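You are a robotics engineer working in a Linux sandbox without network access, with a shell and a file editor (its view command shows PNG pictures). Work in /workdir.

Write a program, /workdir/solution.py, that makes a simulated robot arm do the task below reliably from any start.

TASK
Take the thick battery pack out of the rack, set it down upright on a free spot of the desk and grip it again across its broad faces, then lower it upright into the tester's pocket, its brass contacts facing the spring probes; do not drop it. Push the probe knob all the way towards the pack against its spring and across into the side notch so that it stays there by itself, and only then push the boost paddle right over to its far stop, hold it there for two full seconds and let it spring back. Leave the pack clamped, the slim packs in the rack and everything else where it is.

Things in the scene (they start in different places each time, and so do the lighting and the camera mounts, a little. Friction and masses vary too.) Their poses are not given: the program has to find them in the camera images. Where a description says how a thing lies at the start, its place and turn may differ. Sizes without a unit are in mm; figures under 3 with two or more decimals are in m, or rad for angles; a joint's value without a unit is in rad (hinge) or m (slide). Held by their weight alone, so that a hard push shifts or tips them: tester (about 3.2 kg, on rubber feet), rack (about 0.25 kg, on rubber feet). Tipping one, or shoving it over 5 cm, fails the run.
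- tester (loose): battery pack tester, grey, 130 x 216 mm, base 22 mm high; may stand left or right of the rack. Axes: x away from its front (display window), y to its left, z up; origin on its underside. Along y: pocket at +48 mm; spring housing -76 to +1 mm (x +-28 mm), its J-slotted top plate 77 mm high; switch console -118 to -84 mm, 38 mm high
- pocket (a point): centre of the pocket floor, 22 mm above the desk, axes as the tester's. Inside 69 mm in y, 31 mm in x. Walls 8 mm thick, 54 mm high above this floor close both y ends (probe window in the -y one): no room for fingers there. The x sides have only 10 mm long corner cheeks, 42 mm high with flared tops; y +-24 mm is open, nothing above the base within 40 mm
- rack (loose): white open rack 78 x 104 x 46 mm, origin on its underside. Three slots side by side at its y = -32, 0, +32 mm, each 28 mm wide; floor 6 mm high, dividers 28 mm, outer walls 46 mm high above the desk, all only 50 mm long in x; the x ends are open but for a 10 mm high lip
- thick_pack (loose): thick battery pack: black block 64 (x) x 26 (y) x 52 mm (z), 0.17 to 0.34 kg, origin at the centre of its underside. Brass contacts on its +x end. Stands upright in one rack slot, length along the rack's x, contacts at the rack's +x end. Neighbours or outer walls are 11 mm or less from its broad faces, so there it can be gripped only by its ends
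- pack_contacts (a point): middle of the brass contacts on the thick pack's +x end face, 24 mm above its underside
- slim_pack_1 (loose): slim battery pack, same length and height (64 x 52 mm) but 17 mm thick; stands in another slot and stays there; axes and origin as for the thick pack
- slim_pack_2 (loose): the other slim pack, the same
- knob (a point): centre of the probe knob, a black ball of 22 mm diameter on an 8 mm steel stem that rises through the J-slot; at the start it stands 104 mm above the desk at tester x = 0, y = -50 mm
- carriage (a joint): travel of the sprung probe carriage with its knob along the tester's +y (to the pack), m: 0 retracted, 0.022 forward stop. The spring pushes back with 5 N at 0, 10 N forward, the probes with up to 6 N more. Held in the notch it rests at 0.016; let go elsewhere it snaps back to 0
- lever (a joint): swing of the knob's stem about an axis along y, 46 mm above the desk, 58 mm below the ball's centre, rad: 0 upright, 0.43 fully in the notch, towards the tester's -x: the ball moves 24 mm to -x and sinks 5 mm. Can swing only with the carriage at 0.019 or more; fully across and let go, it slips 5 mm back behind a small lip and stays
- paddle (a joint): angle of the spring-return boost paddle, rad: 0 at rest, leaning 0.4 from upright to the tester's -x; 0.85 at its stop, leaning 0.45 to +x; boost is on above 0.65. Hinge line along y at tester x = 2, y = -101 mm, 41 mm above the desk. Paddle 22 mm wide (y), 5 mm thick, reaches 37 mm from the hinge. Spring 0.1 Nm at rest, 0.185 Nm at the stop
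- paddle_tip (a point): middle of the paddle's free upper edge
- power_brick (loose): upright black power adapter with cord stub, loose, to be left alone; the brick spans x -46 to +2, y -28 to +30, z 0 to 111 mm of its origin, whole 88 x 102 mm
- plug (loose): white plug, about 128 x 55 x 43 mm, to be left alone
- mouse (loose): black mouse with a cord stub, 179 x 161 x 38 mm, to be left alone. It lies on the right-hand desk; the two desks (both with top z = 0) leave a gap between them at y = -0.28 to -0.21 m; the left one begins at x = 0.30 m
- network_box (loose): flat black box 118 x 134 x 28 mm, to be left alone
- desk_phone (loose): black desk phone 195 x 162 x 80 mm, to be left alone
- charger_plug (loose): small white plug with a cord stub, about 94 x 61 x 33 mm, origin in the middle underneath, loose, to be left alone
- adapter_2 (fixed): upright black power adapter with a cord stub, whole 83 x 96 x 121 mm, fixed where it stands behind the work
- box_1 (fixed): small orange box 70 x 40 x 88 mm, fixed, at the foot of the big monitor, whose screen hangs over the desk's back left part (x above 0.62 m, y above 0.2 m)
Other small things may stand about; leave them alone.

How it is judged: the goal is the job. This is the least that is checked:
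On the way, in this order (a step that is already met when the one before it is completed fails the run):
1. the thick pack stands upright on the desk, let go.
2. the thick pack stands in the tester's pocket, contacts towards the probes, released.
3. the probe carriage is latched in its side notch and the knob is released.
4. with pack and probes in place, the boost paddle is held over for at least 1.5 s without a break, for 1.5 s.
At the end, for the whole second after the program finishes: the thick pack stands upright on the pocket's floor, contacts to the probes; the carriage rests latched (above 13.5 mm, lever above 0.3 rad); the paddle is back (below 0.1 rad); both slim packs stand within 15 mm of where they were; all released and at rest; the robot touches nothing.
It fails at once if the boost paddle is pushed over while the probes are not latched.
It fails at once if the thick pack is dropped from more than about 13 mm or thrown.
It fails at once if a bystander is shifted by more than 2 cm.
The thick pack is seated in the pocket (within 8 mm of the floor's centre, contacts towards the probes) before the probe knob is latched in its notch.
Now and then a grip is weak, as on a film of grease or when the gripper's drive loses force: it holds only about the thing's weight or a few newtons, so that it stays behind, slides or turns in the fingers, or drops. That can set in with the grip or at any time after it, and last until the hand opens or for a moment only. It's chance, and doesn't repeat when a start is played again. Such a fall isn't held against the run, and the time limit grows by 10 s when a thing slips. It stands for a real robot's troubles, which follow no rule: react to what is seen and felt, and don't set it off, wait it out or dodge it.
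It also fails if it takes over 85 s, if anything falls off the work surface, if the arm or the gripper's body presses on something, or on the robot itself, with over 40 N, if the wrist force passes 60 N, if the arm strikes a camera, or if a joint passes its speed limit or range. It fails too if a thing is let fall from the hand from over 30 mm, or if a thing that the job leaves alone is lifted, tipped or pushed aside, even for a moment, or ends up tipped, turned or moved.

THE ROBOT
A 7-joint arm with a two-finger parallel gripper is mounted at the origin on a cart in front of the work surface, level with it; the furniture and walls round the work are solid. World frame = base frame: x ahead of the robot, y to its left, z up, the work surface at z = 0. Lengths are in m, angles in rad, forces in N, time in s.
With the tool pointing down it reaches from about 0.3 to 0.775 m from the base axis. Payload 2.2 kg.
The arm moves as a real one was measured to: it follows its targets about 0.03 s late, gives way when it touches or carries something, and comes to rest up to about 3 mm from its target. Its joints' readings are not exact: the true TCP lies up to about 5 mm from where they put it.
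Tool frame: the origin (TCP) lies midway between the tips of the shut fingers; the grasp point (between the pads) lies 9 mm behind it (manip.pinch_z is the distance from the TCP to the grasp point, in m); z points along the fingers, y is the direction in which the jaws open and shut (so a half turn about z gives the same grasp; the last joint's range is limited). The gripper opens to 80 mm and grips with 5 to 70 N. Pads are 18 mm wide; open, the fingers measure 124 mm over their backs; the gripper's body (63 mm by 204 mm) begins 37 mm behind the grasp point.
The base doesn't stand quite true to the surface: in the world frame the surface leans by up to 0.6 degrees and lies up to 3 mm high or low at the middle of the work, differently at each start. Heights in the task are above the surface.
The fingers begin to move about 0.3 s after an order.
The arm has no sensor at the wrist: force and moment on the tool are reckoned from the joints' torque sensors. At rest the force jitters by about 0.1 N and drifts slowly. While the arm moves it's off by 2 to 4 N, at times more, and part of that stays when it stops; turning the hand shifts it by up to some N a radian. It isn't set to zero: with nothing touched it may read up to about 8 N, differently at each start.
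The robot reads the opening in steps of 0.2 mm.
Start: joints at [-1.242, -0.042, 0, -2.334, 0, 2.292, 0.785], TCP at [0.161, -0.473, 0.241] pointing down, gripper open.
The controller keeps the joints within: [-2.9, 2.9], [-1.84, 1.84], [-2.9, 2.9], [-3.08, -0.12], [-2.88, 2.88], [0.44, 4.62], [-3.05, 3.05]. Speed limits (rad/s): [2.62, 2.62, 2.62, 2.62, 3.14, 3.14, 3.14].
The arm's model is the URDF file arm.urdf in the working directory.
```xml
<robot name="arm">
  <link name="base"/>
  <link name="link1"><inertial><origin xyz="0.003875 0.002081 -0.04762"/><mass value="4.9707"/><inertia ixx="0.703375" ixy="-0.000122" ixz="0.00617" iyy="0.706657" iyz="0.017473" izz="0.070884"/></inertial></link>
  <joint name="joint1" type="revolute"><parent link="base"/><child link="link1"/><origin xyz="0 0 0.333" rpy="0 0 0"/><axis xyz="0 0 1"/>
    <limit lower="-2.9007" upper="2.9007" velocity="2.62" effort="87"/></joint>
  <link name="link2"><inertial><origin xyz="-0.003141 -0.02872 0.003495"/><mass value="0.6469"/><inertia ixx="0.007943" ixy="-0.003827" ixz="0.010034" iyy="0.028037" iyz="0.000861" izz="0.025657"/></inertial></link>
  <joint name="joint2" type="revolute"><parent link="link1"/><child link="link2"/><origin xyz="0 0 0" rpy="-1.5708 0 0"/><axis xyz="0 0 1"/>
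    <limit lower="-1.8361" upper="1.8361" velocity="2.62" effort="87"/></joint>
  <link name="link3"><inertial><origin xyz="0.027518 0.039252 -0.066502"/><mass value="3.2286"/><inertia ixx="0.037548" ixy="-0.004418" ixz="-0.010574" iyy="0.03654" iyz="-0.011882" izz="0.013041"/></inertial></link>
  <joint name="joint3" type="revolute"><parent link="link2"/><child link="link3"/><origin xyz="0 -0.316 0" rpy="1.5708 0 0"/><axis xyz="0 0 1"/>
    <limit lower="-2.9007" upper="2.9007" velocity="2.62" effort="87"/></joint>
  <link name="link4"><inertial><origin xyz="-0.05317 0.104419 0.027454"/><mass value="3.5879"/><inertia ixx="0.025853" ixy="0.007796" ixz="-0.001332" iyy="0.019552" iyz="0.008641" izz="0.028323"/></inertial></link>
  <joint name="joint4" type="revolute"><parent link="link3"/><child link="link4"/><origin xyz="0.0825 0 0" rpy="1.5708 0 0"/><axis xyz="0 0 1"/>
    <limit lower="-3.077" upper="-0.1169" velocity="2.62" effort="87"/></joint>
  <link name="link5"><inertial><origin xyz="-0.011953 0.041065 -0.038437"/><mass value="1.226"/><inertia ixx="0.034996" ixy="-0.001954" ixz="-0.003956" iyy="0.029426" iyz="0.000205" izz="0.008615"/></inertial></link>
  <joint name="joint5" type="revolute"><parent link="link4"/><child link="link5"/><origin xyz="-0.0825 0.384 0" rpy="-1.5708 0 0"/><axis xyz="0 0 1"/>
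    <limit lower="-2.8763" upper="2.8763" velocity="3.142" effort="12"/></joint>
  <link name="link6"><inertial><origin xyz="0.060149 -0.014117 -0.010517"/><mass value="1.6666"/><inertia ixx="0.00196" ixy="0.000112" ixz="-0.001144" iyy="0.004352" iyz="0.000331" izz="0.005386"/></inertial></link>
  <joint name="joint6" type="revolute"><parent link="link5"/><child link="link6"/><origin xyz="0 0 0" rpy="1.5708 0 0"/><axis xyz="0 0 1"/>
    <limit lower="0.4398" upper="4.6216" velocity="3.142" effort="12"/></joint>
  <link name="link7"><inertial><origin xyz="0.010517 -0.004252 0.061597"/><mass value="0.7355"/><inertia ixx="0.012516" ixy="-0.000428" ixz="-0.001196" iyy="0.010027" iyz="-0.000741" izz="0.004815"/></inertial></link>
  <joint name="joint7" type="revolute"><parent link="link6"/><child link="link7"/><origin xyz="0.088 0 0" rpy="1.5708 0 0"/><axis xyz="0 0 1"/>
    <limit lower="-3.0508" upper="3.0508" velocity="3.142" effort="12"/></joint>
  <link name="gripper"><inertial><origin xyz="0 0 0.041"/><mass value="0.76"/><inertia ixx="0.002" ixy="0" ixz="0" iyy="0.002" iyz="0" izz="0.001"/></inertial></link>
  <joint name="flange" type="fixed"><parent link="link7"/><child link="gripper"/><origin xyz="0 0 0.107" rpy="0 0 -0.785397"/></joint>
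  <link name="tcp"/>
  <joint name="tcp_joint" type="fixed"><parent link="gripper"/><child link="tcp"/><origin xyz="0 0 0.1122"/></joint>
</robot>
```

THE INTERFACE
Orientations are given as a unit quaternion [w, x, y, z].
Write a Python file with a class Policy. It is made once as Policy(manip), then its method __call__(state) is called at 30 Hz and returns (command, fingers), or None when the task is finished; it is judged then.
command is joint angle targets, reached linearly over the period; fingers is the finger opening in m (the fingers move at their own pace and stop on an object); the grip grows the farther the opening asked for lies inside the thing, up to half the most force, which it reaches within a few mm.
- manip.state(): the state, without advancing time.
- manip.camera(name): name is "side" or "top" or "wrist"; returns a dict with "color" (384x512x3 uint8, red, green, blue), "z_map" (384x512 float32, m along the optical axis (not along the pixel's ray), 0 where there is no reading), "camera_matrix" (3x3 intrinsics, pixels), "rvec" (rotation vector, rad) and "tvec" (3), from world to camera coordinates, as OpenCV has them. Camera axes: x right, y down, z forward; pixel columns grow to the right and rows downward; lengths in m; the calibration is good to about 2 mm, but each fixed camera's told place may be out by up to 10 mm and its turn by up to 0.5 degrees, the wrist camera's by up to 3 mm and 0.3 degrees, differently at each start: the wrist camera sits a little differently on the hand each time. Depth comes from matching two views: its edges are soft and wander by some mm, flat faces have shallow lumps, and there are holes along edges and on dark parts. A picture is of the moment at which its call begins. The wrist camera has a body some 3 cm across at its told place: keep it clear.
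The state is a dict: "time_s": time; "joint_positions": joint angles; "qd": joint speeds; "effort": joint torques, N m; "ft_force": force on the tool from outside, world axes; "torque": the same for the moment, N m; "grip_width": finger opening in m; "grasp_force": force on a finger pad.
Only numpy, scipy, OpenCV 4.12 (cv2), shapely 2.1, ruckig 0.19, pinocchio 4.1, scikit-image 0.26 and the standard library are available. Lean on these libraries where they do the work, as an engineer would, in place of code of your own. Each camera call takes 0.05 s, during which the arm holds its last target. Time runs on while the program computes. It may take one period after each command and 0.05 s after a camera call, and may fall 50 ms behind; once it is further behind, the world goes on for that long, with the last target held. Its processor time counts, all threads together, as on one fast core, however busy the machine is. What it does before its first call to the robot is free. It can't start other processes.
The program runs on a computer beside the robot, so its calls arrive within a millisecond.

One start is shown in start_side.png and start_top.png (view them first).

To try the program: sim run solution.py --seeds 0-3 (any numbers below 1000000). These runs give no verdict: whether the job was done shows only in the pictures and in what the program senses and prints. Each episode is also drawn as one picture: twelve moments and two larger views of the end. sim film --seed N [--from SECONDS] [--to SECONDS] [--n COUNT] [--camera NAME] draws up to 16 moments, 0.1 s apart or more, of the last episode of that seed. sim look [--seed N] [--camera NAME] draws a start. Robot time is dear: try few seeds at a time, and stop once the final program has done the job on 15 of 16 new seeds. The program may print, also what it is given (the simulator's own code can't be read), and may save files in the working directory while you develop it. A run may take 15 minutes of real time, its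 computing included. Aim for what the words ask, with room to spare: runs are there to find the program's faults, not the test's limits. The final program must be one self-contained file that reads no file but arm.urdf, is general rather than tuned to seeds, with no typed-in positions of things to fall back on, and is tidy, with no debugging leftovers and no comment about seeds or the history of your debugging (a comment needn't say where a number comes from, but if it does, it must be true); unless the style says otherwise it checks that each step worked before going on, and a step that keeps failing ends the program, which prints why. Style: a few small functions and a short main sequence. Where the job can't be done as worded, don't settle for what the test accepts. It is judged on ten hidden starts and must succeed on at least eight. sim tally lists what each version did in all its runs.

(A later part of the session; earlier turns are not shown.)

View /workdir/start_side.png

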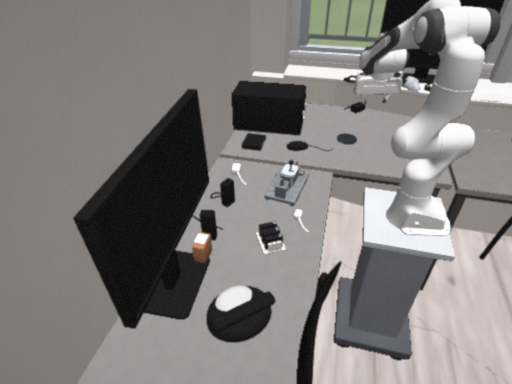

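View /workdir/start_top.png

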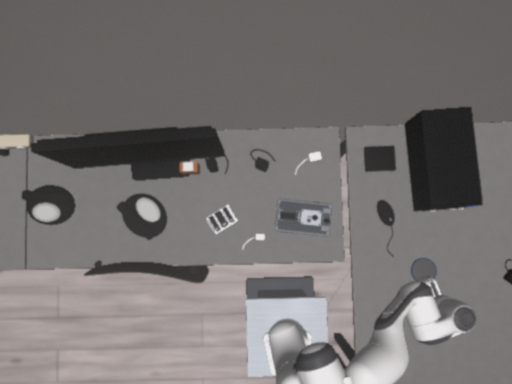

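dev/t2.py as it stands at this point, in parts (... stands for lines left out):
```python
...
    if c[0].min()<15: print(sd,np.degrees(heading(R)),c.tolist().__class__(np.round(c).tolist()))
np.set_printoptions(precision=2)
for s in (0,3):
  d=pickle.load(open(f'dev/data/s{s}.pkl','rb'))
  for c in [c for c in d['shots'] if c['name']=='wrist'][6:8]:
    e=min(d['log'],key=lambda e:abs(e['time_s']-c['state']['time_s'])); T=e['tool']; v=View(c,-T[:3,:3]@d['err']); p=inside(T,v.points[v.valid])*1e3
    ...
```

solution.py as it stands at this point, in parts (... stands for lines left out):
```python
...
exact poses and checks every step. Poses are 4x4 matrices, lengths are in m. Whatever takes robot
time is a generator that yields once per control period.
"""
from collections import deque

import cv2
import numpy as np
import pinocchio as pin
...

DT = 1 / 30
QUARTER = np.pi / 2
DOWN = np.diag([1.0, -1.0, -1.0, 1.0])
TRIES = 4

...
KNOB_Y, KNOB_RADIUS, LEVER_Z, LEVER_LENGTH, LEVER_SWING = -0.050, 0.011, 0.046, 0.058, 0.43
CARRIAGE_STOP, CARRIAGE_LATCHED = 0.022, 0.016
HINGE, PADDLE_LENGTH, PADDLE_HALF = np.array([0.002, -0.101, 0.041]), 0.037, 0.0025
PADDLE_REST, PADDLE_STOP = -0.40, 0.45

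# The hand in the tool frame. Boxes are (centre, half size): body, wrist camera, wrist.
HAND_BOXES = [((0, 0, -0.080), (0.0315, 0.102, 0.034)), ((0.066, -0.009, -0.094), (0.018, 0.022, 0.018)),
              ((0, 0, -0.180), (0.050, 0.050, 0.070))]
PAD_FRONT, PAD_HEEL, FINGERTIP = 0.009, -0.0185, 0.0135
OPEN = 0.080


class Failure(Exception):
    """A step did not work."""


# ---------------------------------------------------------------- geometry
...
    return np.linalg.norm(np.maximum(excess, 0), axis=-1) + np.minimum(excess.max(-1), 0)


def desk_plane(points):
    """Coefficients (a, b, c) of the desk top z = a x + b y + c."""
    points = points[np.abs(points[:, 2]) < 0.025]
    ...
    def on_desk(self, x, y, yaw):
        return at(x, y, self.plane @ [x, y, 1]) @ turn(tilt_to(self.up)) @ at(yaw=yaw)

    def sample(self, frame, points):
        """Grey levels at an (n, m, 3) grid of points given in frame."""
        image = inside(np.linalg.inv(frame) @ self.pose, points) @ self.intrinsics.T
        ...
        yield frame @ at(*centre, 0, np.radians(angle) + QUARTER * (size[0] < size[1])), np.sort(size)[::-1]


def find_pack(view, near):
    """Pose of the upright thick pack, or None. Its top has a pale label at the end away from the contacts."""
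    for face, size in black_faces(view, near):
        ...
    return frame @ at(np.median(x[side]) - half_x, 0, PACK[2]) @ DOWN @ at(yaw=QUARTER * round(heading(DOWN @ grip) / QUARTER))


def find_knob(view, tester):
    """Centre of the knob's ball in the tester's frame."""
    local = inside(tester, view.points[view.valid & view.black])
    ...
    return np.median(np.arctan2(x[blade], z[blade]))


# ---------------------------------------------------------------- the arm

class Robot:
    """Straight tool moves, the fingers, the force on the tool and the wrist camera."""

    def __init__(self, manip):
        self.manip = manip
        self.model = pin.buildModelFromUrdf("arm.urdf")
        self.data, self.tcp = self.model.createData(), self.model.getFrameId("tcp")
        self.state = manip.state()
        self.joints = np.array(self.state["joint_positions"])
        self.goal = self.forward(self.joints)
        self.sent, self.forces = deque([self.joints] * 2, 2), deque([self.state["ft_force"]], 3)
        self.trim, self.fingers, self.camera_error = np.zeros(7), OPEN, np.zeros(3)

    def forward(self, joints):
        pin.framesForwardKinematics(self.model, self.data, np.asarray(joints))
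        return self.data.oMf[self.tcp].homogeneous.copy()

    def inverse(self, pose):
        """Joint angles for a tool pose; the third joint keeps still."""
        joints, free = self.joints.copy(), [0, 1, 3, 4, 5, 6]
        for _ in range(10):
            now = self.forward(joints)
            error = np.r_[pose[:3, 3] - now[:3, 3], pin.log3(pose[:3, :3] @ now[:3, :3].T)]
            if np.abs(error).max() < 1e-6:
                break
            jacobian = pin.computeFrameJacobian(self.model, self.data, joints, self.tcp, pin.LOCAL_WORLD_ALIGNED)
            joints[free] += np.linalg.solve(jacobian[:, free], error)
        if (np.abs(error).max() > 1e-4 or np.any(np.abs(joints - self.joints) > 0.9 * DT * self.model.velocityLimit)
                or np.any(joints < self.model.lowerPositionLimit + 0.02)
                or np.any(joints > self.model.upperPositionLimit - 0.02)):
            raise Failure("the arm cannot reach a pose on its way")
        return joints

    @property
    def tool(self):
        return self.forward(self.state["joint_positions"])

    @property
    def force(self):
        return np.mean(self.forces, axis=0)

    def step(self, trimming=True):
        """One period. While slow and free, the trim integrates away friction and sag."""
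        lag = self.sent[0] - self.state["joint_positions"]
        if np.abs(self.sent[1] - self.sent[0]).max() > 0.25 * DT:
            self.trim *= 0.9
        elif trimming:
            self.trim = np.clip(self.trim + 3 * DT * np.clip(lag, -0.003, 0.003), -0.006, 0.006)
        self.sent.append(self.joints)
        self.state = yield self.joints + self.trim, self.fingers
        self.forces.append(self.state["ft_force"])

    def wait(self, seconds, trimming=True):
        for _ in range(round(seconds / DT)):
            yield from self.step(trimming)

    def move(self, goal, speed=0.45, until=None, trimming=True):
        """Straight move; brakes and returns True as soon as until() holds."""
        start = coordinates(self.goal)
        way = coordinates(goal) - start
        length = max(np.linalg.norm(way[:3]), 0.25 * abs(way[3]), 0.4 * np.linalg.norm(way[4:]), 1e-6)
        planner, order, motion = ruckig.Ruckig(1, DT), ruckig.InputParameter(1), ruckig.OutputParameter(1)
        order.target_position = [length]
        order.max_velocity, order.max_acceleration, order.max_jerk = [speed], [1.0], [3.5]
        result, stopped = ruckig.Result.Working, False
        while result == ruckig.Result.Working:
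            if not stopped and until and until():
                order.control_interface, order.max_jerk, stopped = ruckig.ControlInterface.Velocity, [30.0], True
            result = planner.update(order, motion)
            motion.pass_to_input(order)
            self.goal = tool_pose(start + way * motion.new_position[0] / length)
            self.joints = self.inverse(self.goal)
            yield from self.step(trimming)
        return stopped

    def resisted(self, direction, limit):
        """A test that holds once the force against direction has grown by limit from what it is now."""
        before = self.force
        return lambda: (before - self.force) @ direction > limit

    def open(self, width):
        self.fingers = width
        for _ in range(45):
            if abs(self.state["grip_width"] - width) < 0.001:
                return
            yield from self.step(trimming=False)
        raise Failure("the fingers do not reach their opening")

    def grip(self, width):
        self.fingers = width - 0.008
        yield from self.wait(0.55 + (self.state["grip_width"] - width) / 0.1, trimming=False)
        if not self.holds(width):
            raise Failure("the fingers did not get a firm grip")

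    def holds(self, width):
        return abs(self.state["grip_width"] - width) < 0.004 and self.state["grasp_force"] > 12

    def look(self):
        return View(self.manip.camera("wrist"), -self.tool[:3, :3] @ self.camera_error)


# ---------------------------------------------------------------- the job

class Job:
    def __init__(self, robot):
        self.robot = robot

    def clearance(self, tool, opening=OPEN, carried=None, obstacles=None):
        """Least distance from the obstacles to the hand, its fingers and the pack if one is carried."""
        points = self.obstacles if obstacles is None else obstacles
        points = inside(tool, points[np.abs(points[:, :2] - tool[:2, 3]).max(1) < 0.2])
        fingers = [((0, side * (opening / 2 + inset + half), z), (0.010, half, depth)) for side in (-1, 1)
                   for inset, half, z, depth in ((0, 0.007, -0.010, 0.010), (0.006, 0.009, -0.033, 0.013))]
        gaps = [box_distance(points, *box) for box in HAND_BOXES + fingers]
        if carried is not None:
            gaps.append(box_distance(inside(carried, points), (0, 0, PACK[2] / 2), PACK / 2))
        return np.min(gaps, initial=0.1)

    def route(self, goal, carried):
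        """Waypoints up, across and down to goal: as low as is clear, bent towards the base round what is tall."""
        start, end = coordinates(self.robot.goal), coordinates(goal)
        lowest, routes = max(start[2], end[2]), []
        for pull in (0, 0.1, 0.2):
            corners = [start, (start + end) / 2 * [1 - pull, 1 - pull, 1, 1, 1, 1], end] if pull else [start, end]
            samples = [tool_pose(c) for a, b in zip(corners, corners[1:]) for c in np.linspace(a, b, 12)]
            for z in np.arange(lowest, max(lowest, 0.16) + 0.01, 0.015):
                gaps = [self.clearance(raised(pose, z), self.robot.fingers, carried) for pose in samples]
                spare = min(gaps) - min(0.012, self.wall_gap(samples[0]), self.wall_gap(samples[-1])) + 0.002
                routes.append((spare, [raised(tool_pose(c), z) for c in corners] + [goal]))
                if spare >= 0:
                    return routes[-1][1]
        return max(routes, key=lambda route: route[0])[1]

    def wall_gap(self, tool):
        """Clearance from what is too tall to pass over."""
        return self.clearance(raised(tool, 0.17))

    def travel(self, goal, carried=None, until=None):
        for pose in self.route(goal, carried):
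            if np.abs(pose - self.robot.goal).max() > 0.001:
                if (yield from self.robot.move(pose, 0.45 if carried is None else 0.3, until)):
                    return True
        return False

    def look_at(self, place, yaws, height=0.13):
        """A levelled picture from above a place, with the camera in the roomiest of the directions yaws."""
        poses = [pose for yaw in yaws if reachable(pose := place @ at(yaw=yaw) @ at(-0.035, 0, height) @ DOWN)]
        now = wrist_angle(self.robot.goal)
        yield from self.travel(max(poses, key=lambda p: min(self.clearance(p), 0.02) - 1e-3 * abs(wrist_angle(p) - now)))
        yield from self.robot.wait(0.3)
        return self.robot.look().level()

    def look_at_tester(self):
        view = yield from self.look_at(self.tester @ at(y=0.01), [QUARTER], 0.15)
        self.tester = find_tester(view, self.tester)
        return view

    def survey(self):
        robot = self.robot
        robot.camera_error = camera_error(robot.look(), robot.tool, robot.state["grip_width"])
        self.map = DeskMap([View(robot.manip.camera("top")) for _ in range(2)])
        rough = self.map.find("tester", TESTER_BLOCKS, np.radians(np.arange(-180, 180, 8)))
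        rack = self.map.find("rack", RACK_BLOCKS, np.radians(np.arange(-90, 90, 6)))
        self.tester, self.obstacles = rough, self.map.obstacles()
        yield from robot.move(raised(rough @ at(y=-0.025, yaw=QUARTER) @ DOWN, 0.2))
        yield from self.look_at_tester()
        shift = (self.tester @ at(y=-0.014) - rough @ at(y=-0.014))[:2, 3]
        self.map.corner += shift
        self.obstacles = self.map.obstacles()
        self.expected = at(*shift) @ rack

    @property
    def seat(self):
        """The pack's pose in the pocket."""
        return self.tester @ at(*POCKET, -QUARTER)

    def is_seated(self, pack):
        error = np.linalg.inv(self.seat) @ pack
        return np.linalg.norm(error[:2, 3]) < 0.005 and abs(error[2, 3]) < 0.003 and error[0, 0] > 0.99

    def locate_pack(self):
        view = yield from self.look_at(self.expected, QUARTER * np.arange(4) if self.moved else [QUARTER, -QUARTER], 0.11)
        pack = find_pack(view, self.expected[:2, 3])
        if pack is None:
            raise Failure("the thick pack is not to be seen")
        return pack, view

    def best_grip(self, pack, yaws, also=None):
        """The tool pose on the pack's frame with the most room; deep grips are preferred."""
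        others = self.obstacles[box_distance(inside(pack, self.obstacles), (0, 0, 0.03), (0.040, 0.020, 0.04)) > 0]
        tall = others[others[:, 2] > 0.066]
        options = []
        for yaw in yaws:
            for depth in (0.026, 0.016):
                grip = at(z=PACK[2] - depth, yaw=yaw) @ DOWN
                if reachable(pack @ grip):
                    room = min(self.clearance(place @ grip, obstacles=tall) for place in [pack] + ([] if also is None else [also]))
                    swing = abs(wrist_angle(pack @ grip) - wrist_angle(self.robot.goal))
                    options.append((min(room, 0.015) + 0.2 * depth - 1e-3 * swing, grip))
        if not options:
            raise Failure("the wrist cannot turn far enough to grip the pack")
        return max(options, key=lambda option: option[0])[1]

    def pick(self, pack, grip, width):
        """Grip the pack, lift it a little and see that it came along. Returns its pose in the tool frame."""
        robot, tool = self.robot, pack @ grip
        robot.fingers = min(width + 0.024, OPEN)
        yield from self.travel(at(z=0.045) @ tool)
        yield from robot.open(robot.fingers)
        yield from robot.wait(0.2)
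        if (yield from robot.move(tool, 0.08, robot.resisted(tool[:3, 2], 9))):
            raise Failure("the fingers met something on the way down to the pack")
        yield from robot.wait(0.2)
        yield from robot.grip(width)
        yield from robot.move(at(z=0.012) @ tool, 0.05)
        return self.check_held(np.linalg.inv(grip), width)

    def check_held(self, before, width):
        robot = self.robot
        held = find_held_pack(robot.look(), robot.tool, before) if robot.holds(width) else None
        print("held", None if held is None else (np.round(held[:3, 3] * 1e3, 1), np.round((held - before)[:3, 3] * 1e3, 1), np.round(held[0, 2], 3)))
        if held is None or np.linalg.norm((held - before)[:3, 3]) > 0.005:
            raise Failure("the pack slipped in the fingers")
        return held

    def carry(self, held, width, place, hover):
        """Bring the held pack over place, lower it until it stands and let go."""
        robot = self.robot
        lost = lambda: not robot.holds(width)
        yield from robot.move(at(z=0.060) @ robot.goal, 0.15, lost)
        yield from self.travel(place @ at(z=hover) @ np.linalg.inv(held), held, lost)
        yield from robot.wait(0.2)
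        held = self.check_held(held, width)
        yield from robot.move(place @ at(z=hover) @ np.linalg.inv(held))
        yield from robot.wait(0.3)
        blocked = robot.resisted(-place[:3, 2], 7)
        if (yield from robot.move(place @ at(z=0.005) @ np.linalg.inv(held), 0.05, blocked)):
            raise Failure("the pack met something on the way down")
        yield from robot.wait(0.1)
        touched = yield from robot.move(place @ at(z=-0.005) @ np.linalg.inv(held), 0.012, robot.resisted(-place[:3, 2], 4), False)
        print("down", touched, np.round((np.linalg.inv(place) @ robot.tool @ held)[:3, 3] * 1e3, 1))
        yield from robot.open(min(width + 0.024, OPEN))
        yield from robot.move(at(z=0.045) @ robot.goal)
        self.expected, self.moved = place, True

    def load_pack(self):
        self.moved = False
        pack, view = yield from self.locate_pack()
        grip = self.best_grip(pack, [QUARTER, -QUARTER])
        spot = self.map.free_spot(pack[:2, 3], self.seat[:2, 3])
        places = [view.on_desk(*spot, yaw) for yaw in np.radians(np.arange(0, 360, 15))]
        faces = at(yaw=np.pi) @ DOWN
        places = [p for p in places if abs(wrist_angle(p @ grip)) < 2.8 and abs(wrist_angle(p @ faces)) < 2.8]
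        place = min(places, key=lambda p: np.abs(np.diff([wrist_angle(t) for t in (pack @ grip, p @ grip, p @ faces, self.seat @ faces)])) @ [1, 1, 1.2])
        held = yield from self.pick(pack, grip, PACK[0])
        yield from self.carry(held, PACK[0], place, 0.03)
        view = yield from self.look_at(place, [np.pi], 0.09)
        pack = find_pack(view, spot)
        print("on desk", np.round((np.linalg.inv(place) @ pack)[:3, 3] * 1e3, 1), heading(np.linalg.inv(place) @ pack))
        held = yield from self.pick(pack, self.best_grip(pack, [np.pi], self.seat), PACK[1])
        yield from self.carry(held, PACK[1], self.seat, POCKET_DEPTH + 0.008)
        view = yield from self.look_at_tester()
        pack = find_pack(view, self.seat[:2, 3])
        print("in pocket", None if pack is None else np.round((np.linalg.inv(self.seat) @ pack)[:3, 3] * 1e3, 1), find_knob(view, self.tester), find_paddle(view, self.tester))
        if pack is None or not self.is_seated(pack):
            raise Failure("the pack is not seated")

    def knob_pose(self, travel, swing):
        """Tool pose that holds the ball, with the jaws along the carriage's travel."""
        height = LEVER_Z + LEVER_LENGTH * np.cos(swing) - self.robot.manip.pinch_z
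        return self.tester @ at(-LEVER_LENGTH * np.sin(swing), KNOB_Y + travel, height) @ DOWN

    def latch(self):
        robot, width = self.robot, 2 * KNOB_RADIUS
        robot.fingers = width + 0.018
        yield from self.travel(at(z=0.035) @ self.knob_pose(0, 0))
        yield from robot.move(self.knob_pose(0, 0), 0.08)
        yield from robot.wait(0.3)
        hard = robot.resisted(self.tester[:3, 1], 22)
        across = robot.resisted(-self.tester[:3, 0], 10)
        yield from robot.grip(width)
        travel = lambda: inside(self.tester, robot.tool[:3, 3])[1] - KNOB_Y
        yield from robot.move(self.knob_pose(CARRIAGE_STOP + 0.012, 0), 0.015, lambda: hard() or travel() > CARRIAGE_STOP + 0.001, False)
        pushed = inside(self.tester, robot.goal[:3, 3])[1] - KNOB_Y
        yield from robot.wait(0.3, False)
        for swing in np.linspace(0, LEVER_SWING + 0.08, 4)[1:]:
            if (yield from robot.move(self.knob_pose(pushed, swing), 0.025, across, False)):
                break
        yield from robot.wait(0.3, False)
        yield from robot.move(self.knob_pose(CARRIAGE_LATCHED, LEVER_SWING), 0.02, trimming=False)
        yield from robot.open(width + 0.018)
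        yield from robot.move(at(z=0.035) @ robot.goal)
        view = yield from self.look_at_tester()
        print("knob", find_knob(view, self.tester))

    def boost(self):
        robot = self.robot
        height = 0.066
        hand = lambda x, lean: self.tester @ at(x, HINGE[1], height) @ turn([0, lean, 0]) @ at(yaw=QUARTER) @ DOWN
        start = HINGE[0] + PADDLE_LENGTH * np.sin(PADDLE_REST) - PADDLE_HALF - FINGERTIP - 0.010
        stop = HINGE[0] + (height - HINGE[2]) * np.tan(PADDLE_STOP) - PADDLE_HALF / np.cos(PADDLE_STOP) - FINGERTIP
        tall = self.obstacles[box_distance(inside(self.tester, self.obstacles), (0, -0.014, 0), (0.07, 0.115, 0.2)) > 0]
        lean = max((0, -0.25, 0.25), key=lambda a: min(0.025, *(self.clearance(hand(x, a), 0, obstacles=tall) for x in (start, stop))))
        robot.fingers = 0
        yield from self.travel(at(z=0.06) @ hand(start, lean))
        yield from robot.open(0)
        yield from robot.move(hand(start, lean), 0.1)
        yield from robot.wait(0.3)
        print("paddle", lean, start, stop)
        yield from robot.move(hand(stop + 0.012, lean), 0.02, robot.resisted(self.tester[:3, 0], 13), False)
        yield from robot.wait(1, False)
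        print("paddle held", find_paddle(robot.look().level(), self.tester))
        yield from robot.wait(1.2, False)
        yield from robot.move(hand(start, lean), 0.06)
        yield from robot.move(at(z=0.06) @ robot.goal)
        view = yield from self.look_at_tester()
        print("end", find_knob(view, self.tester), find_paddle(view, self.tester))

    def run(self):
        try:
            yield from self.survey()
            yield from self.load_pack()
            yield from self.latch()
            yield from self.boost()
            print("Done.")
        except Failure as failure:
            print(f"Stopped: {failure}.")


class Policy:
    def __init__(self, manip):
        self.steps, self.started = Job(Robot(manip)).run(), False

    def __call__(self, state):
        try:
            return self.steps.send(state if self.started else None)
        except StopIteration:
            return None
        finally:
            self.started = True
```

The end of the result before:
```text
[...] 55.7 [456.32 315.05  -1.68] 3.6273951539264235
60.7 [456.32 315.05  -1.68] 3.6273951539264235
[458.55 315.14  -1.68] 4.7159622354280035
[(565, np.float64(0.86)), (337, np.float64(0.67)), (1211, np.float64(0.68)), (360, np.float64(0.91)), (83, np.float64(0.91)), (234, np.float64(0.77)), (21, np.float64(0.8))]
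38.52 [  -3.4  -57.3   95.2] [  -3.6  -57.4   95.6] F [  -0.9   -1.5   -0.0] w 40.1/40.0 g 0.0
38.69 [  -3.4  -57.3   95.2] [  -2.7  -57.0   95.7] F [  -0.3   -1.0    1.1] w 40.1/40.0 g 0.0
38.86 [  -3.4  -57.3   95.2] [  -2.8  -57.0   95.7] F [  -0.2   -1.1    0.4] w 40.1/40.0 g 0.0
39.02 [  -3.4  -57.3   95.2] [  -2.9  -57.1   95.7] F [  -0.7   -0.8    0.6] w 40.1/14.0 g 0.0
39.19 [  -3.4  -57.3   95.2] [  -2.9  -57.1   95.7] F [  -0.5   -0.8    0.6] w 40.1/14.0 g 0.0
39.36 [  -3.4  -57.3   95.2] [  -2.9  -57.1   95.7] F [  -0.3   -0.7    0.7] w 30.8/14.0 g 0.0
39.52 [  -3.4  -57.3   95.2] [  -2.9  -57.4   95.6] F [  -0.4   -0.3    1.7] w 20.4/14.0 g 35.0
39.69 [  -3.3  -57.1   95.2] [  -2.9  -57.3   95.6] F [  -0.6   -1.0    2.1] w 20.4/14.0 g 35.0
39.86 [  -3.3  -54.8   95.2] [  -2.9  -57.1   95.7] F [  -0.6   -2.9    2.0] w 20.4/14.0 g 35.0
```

```bash
cd /workdir; cp solution.py dev/v1.py; python - <<'E'
s=open('solution.py').read()
head=s[:s.index('def find_pack(view, near):')]
mid=s[s.index('def find_knob(view, tester):'):s.index('# ---------------------------------------------------------------- the arm')]
head=head.replace('from collections import deque\n','from collections import deque\nfrom itertools import pairwise, product\n')
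head=head.replace('TRIES = 4\n','')
head=head.replace('PAD_FRONT, PAD_HEEL, FINGERTIP = 0.009, -0.0185, 0.0135','PAD_FRONT, PAD_HEEL, FINGERTIP = 0.009, -0.0188, 0.011')
head=head.replace('''    """A step did not work."""
''','''    """The job cannot go on."""


class Setback(Exception):
    """A step did not work, but the hand may open and try again."""
''')
head=head.replace('''def desk_plane(points):''','''def pack_distance(pack, points):
    return box_distance(inside(pack, points), (0, 0, PACK[2] / 2), PACK / 2)


def desk_plane(points):''')
head=head.replace('''    def sample(self, frame, points):''','''    def surfaces(self):
        """Points on things that stand on the desk, without the smear along their edges."""
        crisp = self.valid & (ndimage.morphological_gradient(self.height, 5) < 0.006)
        return self.points[::3, ::3][(crisp & (self.height > 0.006) & (self.height < 0.16))[::3, ::3]]

    def sample(self, frame, points):''')
packs='''def pack_poses(view, near):
    """Every pose of the thick pack that fits the size of a black face near a place."""
    poses = []
    for face, size in black_faces(view, near):
        for axes in Rotation.create_group("O"):
            extent = np.abs(axes.as_matrix()) @ PACK
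            if np.abs(extent[:2] - size).max() < 0.004:
                poses.append(face @ at(z=-extent[2] / 2) @ turn(axes.as_rotvec()) @ at(z=-PACK[2] / 2))
    return poses


def find_pack(view, near):
    """Pose of the thick pack, or None. Its top has a pale label at the end away from the contacts."""
    spots = np.array([[(x, y, PACK[2]) for y in (-0.004, 0, 0.004)] for x in (-0.025, 0, 0.025)])
    for pose in pack_poses(view, near):
        sight = inside(pose, view.pose[:3, 3]) - spots[1, 1]
        label, *plain = view.sample(pose, spots).mean(1)
        if sight[2] > 0.25 * np.linalg.norm(sight) and label > 1.5 * max(plain) > 0:
            return pose
    return None


def find_held_pack(view, tool, held):
    """The pack's pose in the tool frame, after whatever sliding and turning between the pads since held."""
    points = inside(tool, view.points[::4, ::4][view.valid[::4, ::4]])
    points = points[(np.abs(points[:, 1]) < grip_width(held) / 2 - 0.005) & (pack_distance(held, points) < 0.012)]

    def moved(change):
        return at(change[0], 0, change[1]) @ turn([0, change[2], 0]) @ held

    fits = [optimize.least_squares(lambda change: pack_distance(moved(change), points) * 1e3, [*slide[::2], 0],
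                                   loss="cauchy", f_scale=0.5, x_scale=[1e-3, 1e-3, 0.03], max_nfev=15)
            for slide in np.outer([0, 0.012], tool[2, :3] * -1)]
    return moved(min(fits, key=lambda fit: fit.cost).x)


def grip_width(held):
    """The pack's size between the jaws."""
    return np.abs(held[1, :3]) @ PACK


'''
rest='''# ---------------------------------------------------------------- the arm

class Robot:
    """Straight tool moves, the fingers, the force on the tool and the wrist camera."""

    def __init__(self, manip):
        self.manip = manip
        self.model = pin.buildModelFromUrdf("arm.urdf")
        self.data, self.tcp = self.model.createData(), self.model.getFrameId("tcp")
        self.state = manip.state()
        self.joints = np.array(self.state["joint_positions"])
        self.goal = self.forward(self.joints)
        self.sent, self.forces = deque([self.joints] * 2, 2), deque([self.state["ft_force"]], 3)
        self.trim, self.fingers, self.camera_error = np.zeros(7), OPEN, np.zeros(3)

    def forward(self, joints):
        pin.framesForwardKinematics(self.model, self.data, np.asarray(joints))
        return self.data.oMf[self.tcp].homogeneous.copy()

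    def inverse(self, pose, joints):
        """Joint angles near joints for a tool pose, with the two roll joints near zero; None if there are none."""
        pull = np.array([0, 0, 1, 0, 0.3, 0, 0])
        for _ in range(20):
            now = self.forward(joints)
            error = np.r_[pose[:3, 3] - now[:3, 3], pin.log3(pose[:3, :3] @ now[:3, :3].T)]
            jacobian = pin.computeFrameJacobian(self.model, self.data, joints, self.tcp, pin.LOCAL_WORLD_ALIGNED)
            system = np.block([[np.diag(pull + 0.1), jacobian.T], [jacobian, -1e-9 * np.eye(6)]])
            change = np.linalg.solve(system, np.r_[-pull * joints, error])[:7]
            joints = joints + change
            if np.abs(change).max() < 1e-5:
                break
        margin = np.minimum(joints - self.model.lowerPositionLimit, self.model.upperPositionLimit - joints)
        return joints if np.abs(error).max() < 1e-4 and margin.min() > 0.02 else None

    def can_reach(self, *poses):
        joints = self.joints
        for start, end in pairwise(map(coordinates, (self.goal, *poses))):
            for between in np.linspace(start, end, 6)[1:]:
                if (joints := self.inverse(tool_pose(between), joints)) is None:
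                    return False
        return True

    @property
    def tool(self):
        return self.forward(self.state["joint_positions"])

    @property
    def force(self):
        return np.mean(self.forces, axis=0)

    def step(self, goal=None, free=True):
        """One period towards goal. While the arm is slow and touches nothing, the trim works off friction and sag."""
        if goal is not None:
            joints = self.inverse(goal, self.joints)
            if joints is None:
                raise Failure("the arm cannot reach a pose on its way")
            count = int(np.max(np.abs(joints - self.joints) / self.model.velocityLimit) / (0.8 * DT)) + 1
            self.goal, targets = goal, np.linspace(self.joints, joints, count + 1)[1:]
        for self.joints in [self.joints] if goal is None else targets:
            lag = self.sent[0] - self.state["joint_positions"]
            if np.abs(self.sent[1] - self.sent[0]).max() > 0.25 * DT:
                self.trim *= 0.9
            elif free:
                self.trim = np.clip(self.trim + 3 * DT * np.clip(lag, -0.003, 0.003), -0.006, 0.006)
            self.sent.append(self.joints)
            self.state = yield self.joints + self.trim, self.fingers
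            self.forces.append(self.state["ft_force"])

    def wait(self, seconds, free=True):
        for _ in range(round(seconds / DT)):
            yield from self.step(free=free)

    def move(self, *goals, speed=0.45, until=None, free=True):
        """Straight legs with rounded corners; brakes and returns True as soon as until() holds."""
        start, legs, begin, end = coordinates(self.goal), [], 0, 0
        for way in np.diff([start, *map(coordinates, goals)], axis=0):
            length = max(np.linalg.norm(way[:3]), 0.22 * abs(way[3]), 0.4 * np.linalg.norm(way[4:]))
            if length > 1e-5:
                order, profile = ruckig.InputParameter(1), ruckig.Trajectory(1)
                order.target_position = [length]
                order.max_velocity, order.max_acceleration, order.max_jerk = [speed], [1.0], [3.5]
                ruckig.Ruckig(1).calculate(order, profile)
                legs.append((begin, profile, way / length))
                end = max(end, begin + profile.duration)
                begin += max(profile.duration - 0.35, profile.duration / 2)
        time, pace, stopped = 0, 1, False
        while time < end:
            stopped = stopped or bool(until and until())
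            pace -= stopped * 2.0 * DT / speed
            if pace <= 0:
                break
            time += pace * DT
            gone = sum(way * profile.at_time(np.clip(time - begin, 0, profile.duration))[0][0]
                       for begin, profile, way in legs)
            yield from self.step(tool_pose(start + gone), free)
        return stopped

    def resisted(self, direction, limit):
        """A test that holds once the force against direction has grown by limit from what it is now."""
        before = self.force
        return lambda: (before - self.force) @ direction > limit

    def push_to_stop(self, direction, stop, too_hard, lost=lambda: False):
        """Push along direction to a stop expected with the tool at stop; True if the tool stalled there."""
        def beyond():
            return (self.tool[:3, 3] - stop[:3, 3]) @ direction

        def stalled():
            trail.append(beyond())
            return len(trail) == trail.maxlen and trail[-1] > -0.002 and trail[-1] - trail[0] < 0.0003

        far, trail = at(*direction * (0.025 - beyond())) @ self.goal, deque(maxlen=5)
        yield from self.move(far, speed=0.025, until=lambda: beyond() > -0.005 or too_hard() or lost(), free=False)
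        yield from self.move(far, speed=0.010, free=False,
                             until=lambda: stalled() or beyond() > 0.003 or too_hard() or lost())
        return -0.002 < beyond() < 0.003 and not lost()

    def open(self, width):
        self.fingers = width
        for _ in range(45):
            if abs(self.state["grip_width"] - width) < 0.003:
                return
            yield from self.step(free=False)
        raise Failure("the fingers do not reach their opening")

    def grip(self, width):
        self.fingers = width - 0.008
        for _ in range(36):
            yield from self.step(free=False)
            if self.holds(width) and self.state["grasp_force"] > 25:
                return
        raise Setback("the fingers did not get a firm grip")

    def holds(self, width):
        return abs(self.state["grip_width"] - width) < 0.004

    def look(self):
        return View(self.manip.camera("wrist"), -self.tool[:3, :3] @ self.camera_error)


# ---------------------------------------------------------------- planning

def clearance(obstacles, tool, opening=OPEN, held=None):
    """Least distance from the obstacle points to the hand, its fingers and the pack if one is held."""
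    points = inside(tool, obstacles[np.abs(obstacles[:, :2] - tool[:2, 3]).max(1) < 0.2])
    fingers = [((0, side * (opening / 2 + inset + half), z), (0.010, half, length)) for side in (-1, 1)
               for inset, half, z, length in ((0, 0.007, -0.010, 0.010), (0.006, 0.009, -0.033, 0.013))]
    gaps = [box_distance(points, *box) for box in HAND_BOXES + fingers]
    return np.min(gaps + ([] if held is None else [pack_distance(held, points)]), initial=0.1)


def route(obstacles, start, goal, lowest, opening, held):
    """Waypoints up, across and down: as low as is clear, and bent towards the base round what is too tall."""
    first, last = coordinates(start), coordinates(goal)
    wanted = min(0.015, *(clearance(obstacles, raised(pose, 0.18)) for pose in (start, goal))) - 0.002
    options = []
    for pull in (0, 0.1, 0.2):
        corners = [first, (first + last) / 2 * [1 - pull, 1 - pull, 1, 1, 1, 1], last]
        samples = [tool_pose(c) for a, b in pairwise(corners) for c in np.linspace(a, b, 8)]
        for z in np.arange(lowest, max(lowest, 0.17) + 0.012, 0.012):
            gap = min(clearance(obstacles, raised(pose, z), opening, held) for pose in samples)
            options.append((gap, [raised(tool_pose(c), z) for c in (corners if pull else corners[::2])] + [goal]))
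            if gap >= wanted:
                return options[-1][1]
    return max(options, key=lambda option: option[0])[1]


def opening_for(width):
    return min(width + 0.022, OPEN)


def is_upright(pack):
    return pack[2, 2] > 0.8


def grips(pack, yaws, obstacles, place=None):
    """Tool poses on the pack, in its frame, that have room there and at place; deep and straight ones first."""
    leans = (0, -0.3, 0.3) if is_upright(pack) else (-0.8, 0.8)
    options = []
    for yaw, lean, depth in product(yaws, leans, (0.026, 0.016)):
        grip = at(z=PACK[2] - depth, yaw=yaw) @ DOWN @ turn([0, lean, 0])
        if (pack @ grip)[2, 2] < -0.55 and reachable(pack @ grip):
            room = min(clearance(obstacles, where @ grip, opening_for(grip_width(grip.T)))
                       for where in ([pack] if place is None else [pack, place]))
            if room > -0.002:
                options.append((min(room, 0.012) + 0.3 * depth - 0.02 * abs(lean) + 0.001 * np.sin(yaw), grip))
    return [grip for _, grip in sorted(options, key=lambda option: -option[0])]


# ---------------------------------------------------------------- the job

class Job:
    """What is known of the scene, and the steps of the job."""

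    def __init__(self, robot):
        self.robot = robot
        self.map = self.obstacles = self.tester = self.last_seen = None

    @property
    def seat(self):
        """The pack's pose in the pocket."""
        return self.tester @ at(*POCKET, -QUARTER)

    def is_seated(self, pack):
        error = np.linalg.inv(self.seat) @ pack
        return np.linalg.norm(error[:2, 3]) < 0.005 and abs(error[2, 3]) < 0.003 and error[0, 0] > 0.99

    def travel(self, goal, rise=0.0, held=None, until=None):
        robot = self.robot
        lowest = max(robot.goal[2, 3] + rise, goal[2, 3])
        way = route(self.obstacles, robot.goal, goal, lowest, robot.fingers, held)
        return (yield from robot.move(*way, speed=0.45 if held is None else 0.3, until=until))

    def look_from(self, *poses):
        """A levelled picture from the nearest of the tool poses that has room."""
        now = wrist_angle(self.robot.goal)
        yield from self.travel(max(filter(reachable, poses), key=lambda pose: (
            min(clearance(self.obstacles, pose), 0.015) - 1e-3 * abs(wrist_angle(pose) - now))))
        yield from self.robot.wait(0.2)
        return self.robot.look().level()

    def look_at_tester(self, x=-0.02, y=-0.02, yaw=0.0):
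        view = yield from self.look_from(self.tester @ at(x, y, 0.145, yaw) @ DOWN)
        self.tester = find_tester(view, self.tester)
        return view

    def survey(self):
        """Calibrate the wrist camera, map the desk and measure the tester."""
        robot = self.robot
        robot.camera_error = camera_error(robot.look(), robot.tool, robot.state["grip_width"])
        self.map = DeskMap([View(robot.manip.camera("top")) for _ in range(2)])
        rough = self.map.find("tester", TESTER_BLOCKS, np.radians(np.arange(-180, 180, 8)))
        rack = self.map.find("rack", RACK_BLOCKS, np.radians(np.arange(-90, 90, 6)))
        above = rough @ at(0, -0.025, 0.15, QUARTER) @ DOWN
        self.tester, self.obstacles = rough, self.map.obstacles()
        yield from robot.move(raised(above, 0.2), above)
        yield from self.look_at_tester(0, -0.025, QUARTER)
        shift = ((self.tester - rough) @ [0, -0.014, 0, 1])[:2]
        self.map.corner += shift
        self.obstacles, self.last_seen = self.map.obstacles(), at(*shift) @ rack

    def locate_pack(self, yaws):
        """Look where the pack last was, then from higher up; from either side if it lies on its side."""
        near = self.last_seen[:2, 3]
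        for height, sideways in ((0.105, 0), (0.2, 0)):
            above = at(*near, max(self.last_seen[2, 3], 0), heading(self.last_seen))
            view = yield from self.look_from(*(above @ at(yaw=yaw) @ at(-0.025, sideways, height) @ DOWN for yaw in yaws))
            if (pack := find_pack(view, near)) is not None:
                return pack, view
            for guess in [pose for pose in pack_poses(view, near) if abs(pose[2, 2]) < 0.5][:1]:
                middle = (guess @ [0, 0, PACK[2] / 2, 1])[:3]
                above = at(*middle, np.arctan2(guess[1, 2], guess[0, 2]))
                for side in (0.09, -0.09):
                    view = yield from self.look_from(*(above @ at(side, 0, 0.09, yaw) @ at(-0.025) @ DOWN
                                                       for yaw in (QUARTER, -QUARTER)))
                    if (pack := find_pack(view, near)) is not None:
                        return pack, view
        raise Failure("the thick pack is not to be seen the right way up or on its side")

    def desk_places(self, view, start, grip):
        """Upright poses on a free spot that suit this grip and the next, those with least wrist turning first."""
        spot, faces = self.map.free_spot(start[:2, 3], self.seat[:2, 3]), at(yaw=np.pi) @ DOWN
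        places = [view.on_desk(*spot, yaw) for yaw in np.radians(np.arange(0, 360, 15))]

        def turning(place):
            angles = [wrist_angle(tool) for tool in (start @ grip, place @ grip, place @ faces, self.seat @ faces)]
            return np.abs(np.diff(angles)) @ [1, 1, 1.2] + 10 * (np.abs(angles[1:3]).max() > 2.7)

        return (place for place in sorted(places, key=turning)
                if clearance(self.obstacles, place @ grip) > 0.008 and self.robot.can_reach(start @ grip, place @ grip))

    def plan(self, pack, view, has_stood):
        """The next grip and place: into the pocket once the pack has stood on the desk and there is room."""
        seen = view.surfaces()
        seen = seen[inside(self.robot.tool, seen)[:, 2] > 0.005]
        obstacles = np.vstack([seen, self.obstacles[self.obstacles[:, 2] > 0.085]])
        obstacles = obstacles[pack_distance(pack, obstacles) > 0.004]
        if has_stood and is_upright(pack):
            for grip in grips(pack, [np.pi], obstacles, self.seat):
                if self.robot.can_reach(pack @ grip, self.seat @ grip):
                    return grip, self.seat
        for grip in grips(pack, QUARTER * np.arange(4), obstacles):
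            for place in self.desk_places(view, pack, grip):
                return grip, place
        raise Failure("there is no room to grip the pack")

    def check_held(self, held):
        if not self.robot.holds(grip_width(held)):
            raise Setback("the pack has slipped out of the fingers")
        return find_held_pack(self.robot.look(), self.robot.tool, held)

    def pick(self, pack, grip):
        """Grip the pack, lift it a little and see that it came along. Returns its pose in the tool frame."""
        robot, tool, planned = self.robot, pack @ grip, np.linalg.inv(grip)
        robot.fingers = opening_for(grip_width(planned))
        yield from self.travel(at(z=0.045) @ tool)
        yield from robot.open(robot.fingers)
        if (yield from robot.move(tool, speed=0.08, until=robot.resisted(-UP, 8))):
            raise Setback("the fingers met something on the way down to the pack")
        yield from robot.grip(grip_width(planned))
        yield from robot.move(at(z=0.012) @ tool, speed=0.05)
        held = self.check_held(planned)
        print("held", np.round((held - planned)[:3, 3] * 1e3, 1), np.round((held - planned)[0, 2], 3))
        if (robot.tool @ held)[2, 3] < pack[2, 3] + 0.006 or robot.state["grasp_force"] < 20:
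            yield from self.lower(held, pack)
            raise Setback("the grip on the pack is weak")
        return held

    def lower(self, held, place):
        """Lower the held pack until it is felt to stand; False if that is well above place."""
        robot, tool = self.robot, place @ np.linalg.inv(held)
        blocked, standing = robot.resisted(-UP, 7), robot.resisted(-UP, 4.5)

        def lost():
            return not robot.holds(grip_width(held))

        above = at(z=min(0.006, robot.goal[2, 3] - tool[2, 3])) @ tool
        if not (yield from robot.move(above, speed=0.06, until=lambda: blocked() or lost())):
            yield from robot.move(at(z=-0.010) @ tool, speed=0.018, until=lambda: standing() or lost(), free=False)
        print("down", np.round((np.linalg.inv(place) @ robot.tool @ held)[:3, 3] * 1e3, 1), standing())
        return (robot.tool @ held)[2, 3] < place[2, 3] + 0.006 or \\
            (robot.tool @ self.check_held(held))[2, 3] < place[2, 3] + 0.006

    def put(self, held, place, hover):
        """Carry the held pack over place, correct for any slip and lower it; False if it was blocked."""
        robot = self.robot
        yield from self.travel(place @ at(z=hover) @ np.linalg.inv(held), 0.055, held,
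                               lambda: not robot.holds(grip_width(held)))
        held = self.check_held(held)
        print("hover", np.round(held[:3, 3] * 1e3, 1), np.round(held[0, 2], 3))
        yield from robot.move(place @ at(z=hover) @ np.linalg.inv(held))
        yield from robot.wait(0.2)
        return (yield from self.lower(held, place))

    def transfer(self, pack, view, grip, place):
        """Move the pack to place and let go; if the pocket does not take it, it goes back on the desk."""
        robot = self.robot
        try:
            held = yield from self.pick(pack, grip)
            if not (yield from self.put(held, place, POCKET_DEPTH + 0.012 if self.is_seated(place) else 0.025)):
                print("The pack met something on the way down.")
                place = next(self.desk_places(view, place, grip), None)
                if place is None or not (yield from self.put(held, place, 0.025)):
                    raise Failure("the pack cannot be set down")
        except Setback as setback:
            print(f"Trying again: {setback}.")
        self.last_seen = at(*(robot.tool @ np.linalg.inv(grip))[:2, 3], 0, heading(robot.tool) - heading(grip))
        yield from robot.open(opening_for(grip_width(grip.T)))
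        yield from robot.move(at(z=0.04) @ robot.goal)
        robot.fingers = OPEN

    def load_pack(self):
        """Rack to desk to pocket, looking after every move where the pack really is."""
        has_stood, yaws = False, [QUARTER, -QUARTER]
        for _ in range(7):
            pack, view = yield from self.locate_pack(yaws)
            has_stood |= pack[2, 2] > 0.99 and abs(inside(view.on_desk(*pack[:2, 3], 0), pack[:3, 3])[2]) < 0.003
            grip, place = self.plan(pack, view, has_stood)
            print("plan %.1f" % self.robot.state["time_s"], has_stood, np.round(pack[:3, 3] * 1e3), np.round(heading(pack), 2), "grip", np.round(heading(grip), 2), np.round(grip[2, 2:], 3), "to", np.round(place[:3, 3] * 1e3))
            yield from self.transfer(pack, view, grip, place)
            yaws = QUARTER * np.arange(4)
            if np.linalg.norm((self.last_seen - self.seat)[:2, 3]) < 0.03:
                view = yield from self.look_at_tester()
                pack = find_pack(view, self.seat[:2, 3])
                print("in pocket", None if pack is None else np.round((np.linalg.inv(self.seat) @ pack)[:3, 3] * 1e3, 1))
                if pack is not None and self.is_seated(pack):
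                    return view
            elif np.linalg.norm((self.last_seen - place)[:2, 3]) < 0.01:
                yaws = [np.pi]
        raise Failure("the pack does not get into the pocket")

    def knob_pose(self, travel, swing):
        """The tool pose that holds the ball, with the jaws along the carriage's travel."""
        height = LEVER_Z + LEVER_LENGTH * np.cos(swing) - self.robot.manip.pinch_z
        return self.tester @ at(-LEVER_LENGTH * np.sin(swing), KNOB_Y + travel, height) @ DOWN

    def press_down(self, force, lost):
        """Lean on what is gripped until it takes this force, straight down."""
        robot, before = self.robot, self.robot.force
        for _ in range(45):
            lacking = force * UP - (robot.force - before)
            if np.linalg.norm(lacking) < 3 or lost():
                return
            yield from robot.step(at(*-np.clip(lacking * 1.2e-4, -0.001, 0.001)) @ robot.goal, free=False)

    def work_knob(self, travel, swing, press):
        """Push the ball to the carriage's stop and swing it over, pressing down so that the tester stays put."""
        robot, width = self.robot, 2 * KNOB_RADIUS - 0.001

        def lost():
            sunk = self.knob_pose(0, swing)[2, 3] - robot.tool[2, 3]
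            return not robot.holds(width) or robot.state["grasp_force"] < 12 or sunk > 0.005

        too_hard, stuck = robot.resisted(self.tester[:3, 1], 24), robot.resisted(-self.tester[:3, 0], 12)
        yield from robot.grip(width)
        yield from self.press_down(press, lost)
        stop = self.knob_pose(CARRIAGE_STOP + 0.001, swing)
        if not (yield from robot.push_to_stop(self.tester[:3, 1], stop, too_hard, lost)):
            yield from robot.move(self.knob_pose(travel, swing), speed=0.04, free=False)
            raise Setback("the knob did not get to its forward stop")
        print("stop", np.round(inside(stop, robot.tool[:3, 3]) * 1e3, 1))
        strain = robot.goal @ np.linalg.inv(stop)
        arc = [strain @ self.knob_pose(CARRIAGE_STOP + 0.001, angle) for angle in np.linspace(swing, LEVER_SWING + 0.05, 3)]
        swing = LEVER_SWING
        yield from robot.move(*arc[1:], speed=0.03, until=lambda: stuck() or lost(), free=False)
        yield from robot.wait(0.2, free=False)
        yield from robot.move(self.knob_pose(CARRIAGE_LATCHED, LEVER_SWING + 0.03), speed=0.03, free=False)

    def latch(self, view):
        """Work the knob until it is seen to rest in the notch by itself."""
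        robot = self.robot
        for attempt in range(5):
            ball = find_knob(view, self.tester)
            travel, swing = ball[1] - KNOB_Y, np.arctan2(-ball[0], ball[2] - LEVER_Z)
            print("knob %.1f" % self.robot.state["time_s"], np.round([travel, swing], 4), np.round(self.tester[:2, 3] * 1e3, 1), np.round(heading(self.tester), 3))
            if travel > CARRIAGE_LATCHED - 0.002 and swing > 0.33:
                return view
            if attempt == 4:
                raise Failure("the knob does not stay in its notch")
            robot.fingers = 2 * KNOB_RADIUS + 0.018
            yield from self.travel(at(z=0.035) @ self.knob_pose(travel, swing))
            yield from robot.open(robot.fingers)
            yield from robot.move(self.knob_pose(travel, swing), speed=0.08)
            yield from robot.wait(0.2)
            try:
                yield from self.work_knob(travel, swing, 20 + 3 * attempt)
            except Setback as setback:
                print(f"Trying again: {setback}.")
            yield from robot.open(2 * KNOB_RADIUS + 0.018)
            yield from robot.move(at(z=0.03) @ robot.goal)
            robot.fingers = OPEN
            view = yield from self.look_at_tester()

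    def paddle_pose(self, x, lean):
        """The tool pose with the back of a shut finger at tester x, in the paddle's way."""
        return self.tester @ at(x - FINGERTIP, HINGE[1], PUSH_HEIGHT) @ turn([0, lean, 0]) @ at(yaw=QUARTER) @ DOWN

    def boost(self, view):
        """Hold the paddle at its stop for over two seconds, let it come back and see that all is in order."""
        robot, forward = self.robot, self.tester[:3, 0]
        pack = find_pack(view, self.seat[:2, 3])
        if pack is None or not self.is_seated(pack):
            raise Failure("the pack is no longer seated")
        start = HINGE[0] + PADDLE_LENGTH * np.sin(PADDLE_REST) - PADDLE_HALF - 0.010
        stop = HINGE[0] + (PUSH_HEIGHT - HINGE[2]) * np.tan(PADDLE_STOP) - PADDLE_HALF / np.cos(PADDLE_STOP)
        others = self.obstacles[box_distance(inside(self.tester, self.obstacles), (0, -0.014, 0), (0.07, 0.115, 0.2)) > 0]
        lean = max((0, -0.25, 0.25), key=lambda lean: min(
            0.025, *(clearance(others, self.paddle_pose(x, lean), 0) for x in (start, stop))))
        for _ in range(3):
            robot.fingers = 0
            yield from self.travel(at(z=0.05) @ self.paddle_pose(start, lean))
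            yield from robot.open(0)
            yield from robot.move(self.paddle_pose(start, lean), speed=0.1)
            yield from robot.wait(0.2)
            loaded, too_hard = robot.resisted(forward, 3), robot.resisted(forward, 11)
            held = yield from robot.push_to_stop(forward, self.paddle_pose(stop, lean), too_hard)
            print("paddle", held, lean, np.round(inside(self.paddle_pose(stop, lean), robot.tool[:3, 3]) * 1e3, 1))
            for _ in range(round(2.3 / DT) * held):
                yield from robot.step(free=False)
                held &= loaded()
            yield from robot.move(self.paddle_pose(start, lean), speed=0.06, free=False)
            yield from robot.move(at(z=0.05) @ robot.goal)
            robot.fingers = OPEN
            view = yield from self.look_at_tester(0, -0.06, QUARTER)
            ball = find_knob(view, self.tester)
            print("end", np.round(ball * 1e3, 1), find_paddle(view, self.tester), np.round(self.tester[:2, 3] * 1e3, 1), np.round(heading(self.tester), 3))
            if held:
                return
        raise Failure("the paddle cannot be held at its stop")

    def run(self):
        try:
            yield from self.survey()
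            view = yield from self.load_pack()
            view = yield from self.latch(view)
            yield from self.boost(view)
            print("Done.")
        except Failure as failure:
            print(f"Stopped: {failure}.")


'''
tail=s[s.index('class Policy:'):]
head=head.replace('DOWN = np.diag','UP = np.array([0.0, 0.0, 1.0])\nDOWN = np.diag').replace('PADDLE_REST, PADDLE_STOP = -0.40, 0.45','PADDLE_REST, PADDLE_STOP, PUSH_HEIGHT = -0.40, 0.45, 0.067')
open('solution.py','w').write(head+packs+mid+rest+tail)
w=open('dev/wrap.py').read()
w=w.replace("            n='%06d'","            s.m.camera('top')\n            n='%06d'")
open('dev/wrap.py','w').write(w)
E
cat > dev/t4.py <<'E'
import sys,pickle,time; sys.path.insert(0,'.')
from solution import *
np.set_printoptions(precision=2,suppress=True,linewidth=160)
class M:
    pinch_z=.0088
    def state(s): return d['log'][0]
for s in (0,3):
  d=pickle.load(open(f'dev/data/s{s}.pkl','rb')); W=[c for c in d['shots'] if c['name']=='wrist']
  def view(c):
    e=min(d['log'],key=lambda e:abs(e['time_s']-c['state']['time_s'])); T=e['tool']; return View(c,-T[:3,:3]@d['err']),T,e
  for i,yaw in ((3,QUARTER),(4,QUARTER),(6,np.pi),(7,np.pi)):
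    v,T,e=view(W[i])
    for dep in (.026,.036,.046):
        h=np.linalg.inv(at(z=PACK[2]-dep,yaw=yaw)@DOWN); t=time.process_time(); o=find_held_pack(v,T,h); print(i,dep,o[:3,3]*1e3,o[0,2]*1e3,time.process_time()-t)
  r=Robot(M()); j=Job(r); j.map=DeskMap([View(c) for c in d['shots'] if c['name']=='top']); j.obstacles=j.map.obstacles(); j.tester=W[2]['tester']
  for i,st in ((2,False),(5,True)):
    v,T,e=view(W[i]); r.state=e; r.goal=e['goal']; r.joints=np.array(e['joint_positions']); v.level(); t=time.process_time(); p=find_pack(v,T[:2,3]); g,pl=j.plan(p,v,st); print(p[:3,3],heading(g),g[2],pl[:3,3],time.process_time()-t)
E
OMP_NUM_THREADS=1 python dev/t4.py
```

```text
3 0.026 [ 0.74  0.   26.07] -23.538013999907307 0.01839649700000001
3 0.036 [ 0.68  0.   26.07] -22.010313428945818 0.01968535700000007
3 0.046 [ 0.52  0.   26.06] -18.156150353026188 0.019808786999999994
4 0.026 [-0.07  0.   26.13] -3.822470469033141 0.013646194999999972
4 0.036 [-0.07  0.   26.13] -3.822389705313995 0.01638807600000003
4 0.046 [ 0.08  0.   26.13] -7.6734495509822125 0.022998089
6 0.026 [-0.31  0.   26.35] -13.399626887286052 0.010855904000000027
6 0.036 [-0.31  0.   26.35] -13.399948093659782 0.01245381499999998
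6 0.046 [-0.24  0.   26.36] -14.951128641178467 0.01170614400000003
7 0.026 [-0.16  0.   26.37] -15.370736764282833 0.012451035
7 0.036 [-0.17  0.   26.37] -15.221517401310702 0.014734126000000014
7 0.046 [-0.11  0.   26.37] -16.518806669088978 0.015253866000000005
[0.41 0.29 0.01] 1.5707963267948963 [ 0.    0.   -1.    0.03] [0.55 0.19 0.  ] 0.08182182100000002
[0.54 0.2  0.  ] 3.141592653589793 [ 0.    0.   -1.    0.03] [0.54 0.03 0.03] 0.06530456500000004
3 0.026 [ 0.67  0.   36.11] -20.292075647251185 0.018110097000000103
3 0.036 [ 0.68  0.   36.11] -20.459517590012418 0.01690265599999985
3 0.046 [ 0.62  0.   17.93] -39.090356258283954 0.02222819899999995
4 0.026 [ 0.08  0.   36.12] -5.535210249019328 0.018663306999999962
4 0.036 [ 0.16  0.   36.11] -7.576804877876245 0.019424697000000046
4 0.046 [ 0.55  0.   36.08] -18.620396211303717 0.02054279800000014
6 0.026 [ 0.35  0.   26.3 ] -20.942962591685827 0.00960186399999996
6 0.036 [ 0.35  0.   26.3 ] -21.098279342818547 0.013081024999999968
6 0.046 [ 0.39  0.   26.3 ] -22.026038231440676 0.010345603999999842
7 0.026 [ 0.31  0.   26.3 ] -18.719620700883297 0.011035593999999982
7 0.036 [ 0.31  0.   26.29] -18.826433206232313 0.013355155999999813
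7 0.046 [ 0.39  0.   26.31] -20.724177008627805 0.014376794999999998
[ 0.43 -0.04  0.  ] 1.5707963267948963 [ 0.    0.   -1.    0.03] [ 0.52  0.08 -0.  ] 0.08462734299999997
[ 0.52  0.09 -0.  ] 3.141592653589793 [ 0.    0.   -1.    0.03] [0.45 0.36 0.02] 0.05236444000000007
```

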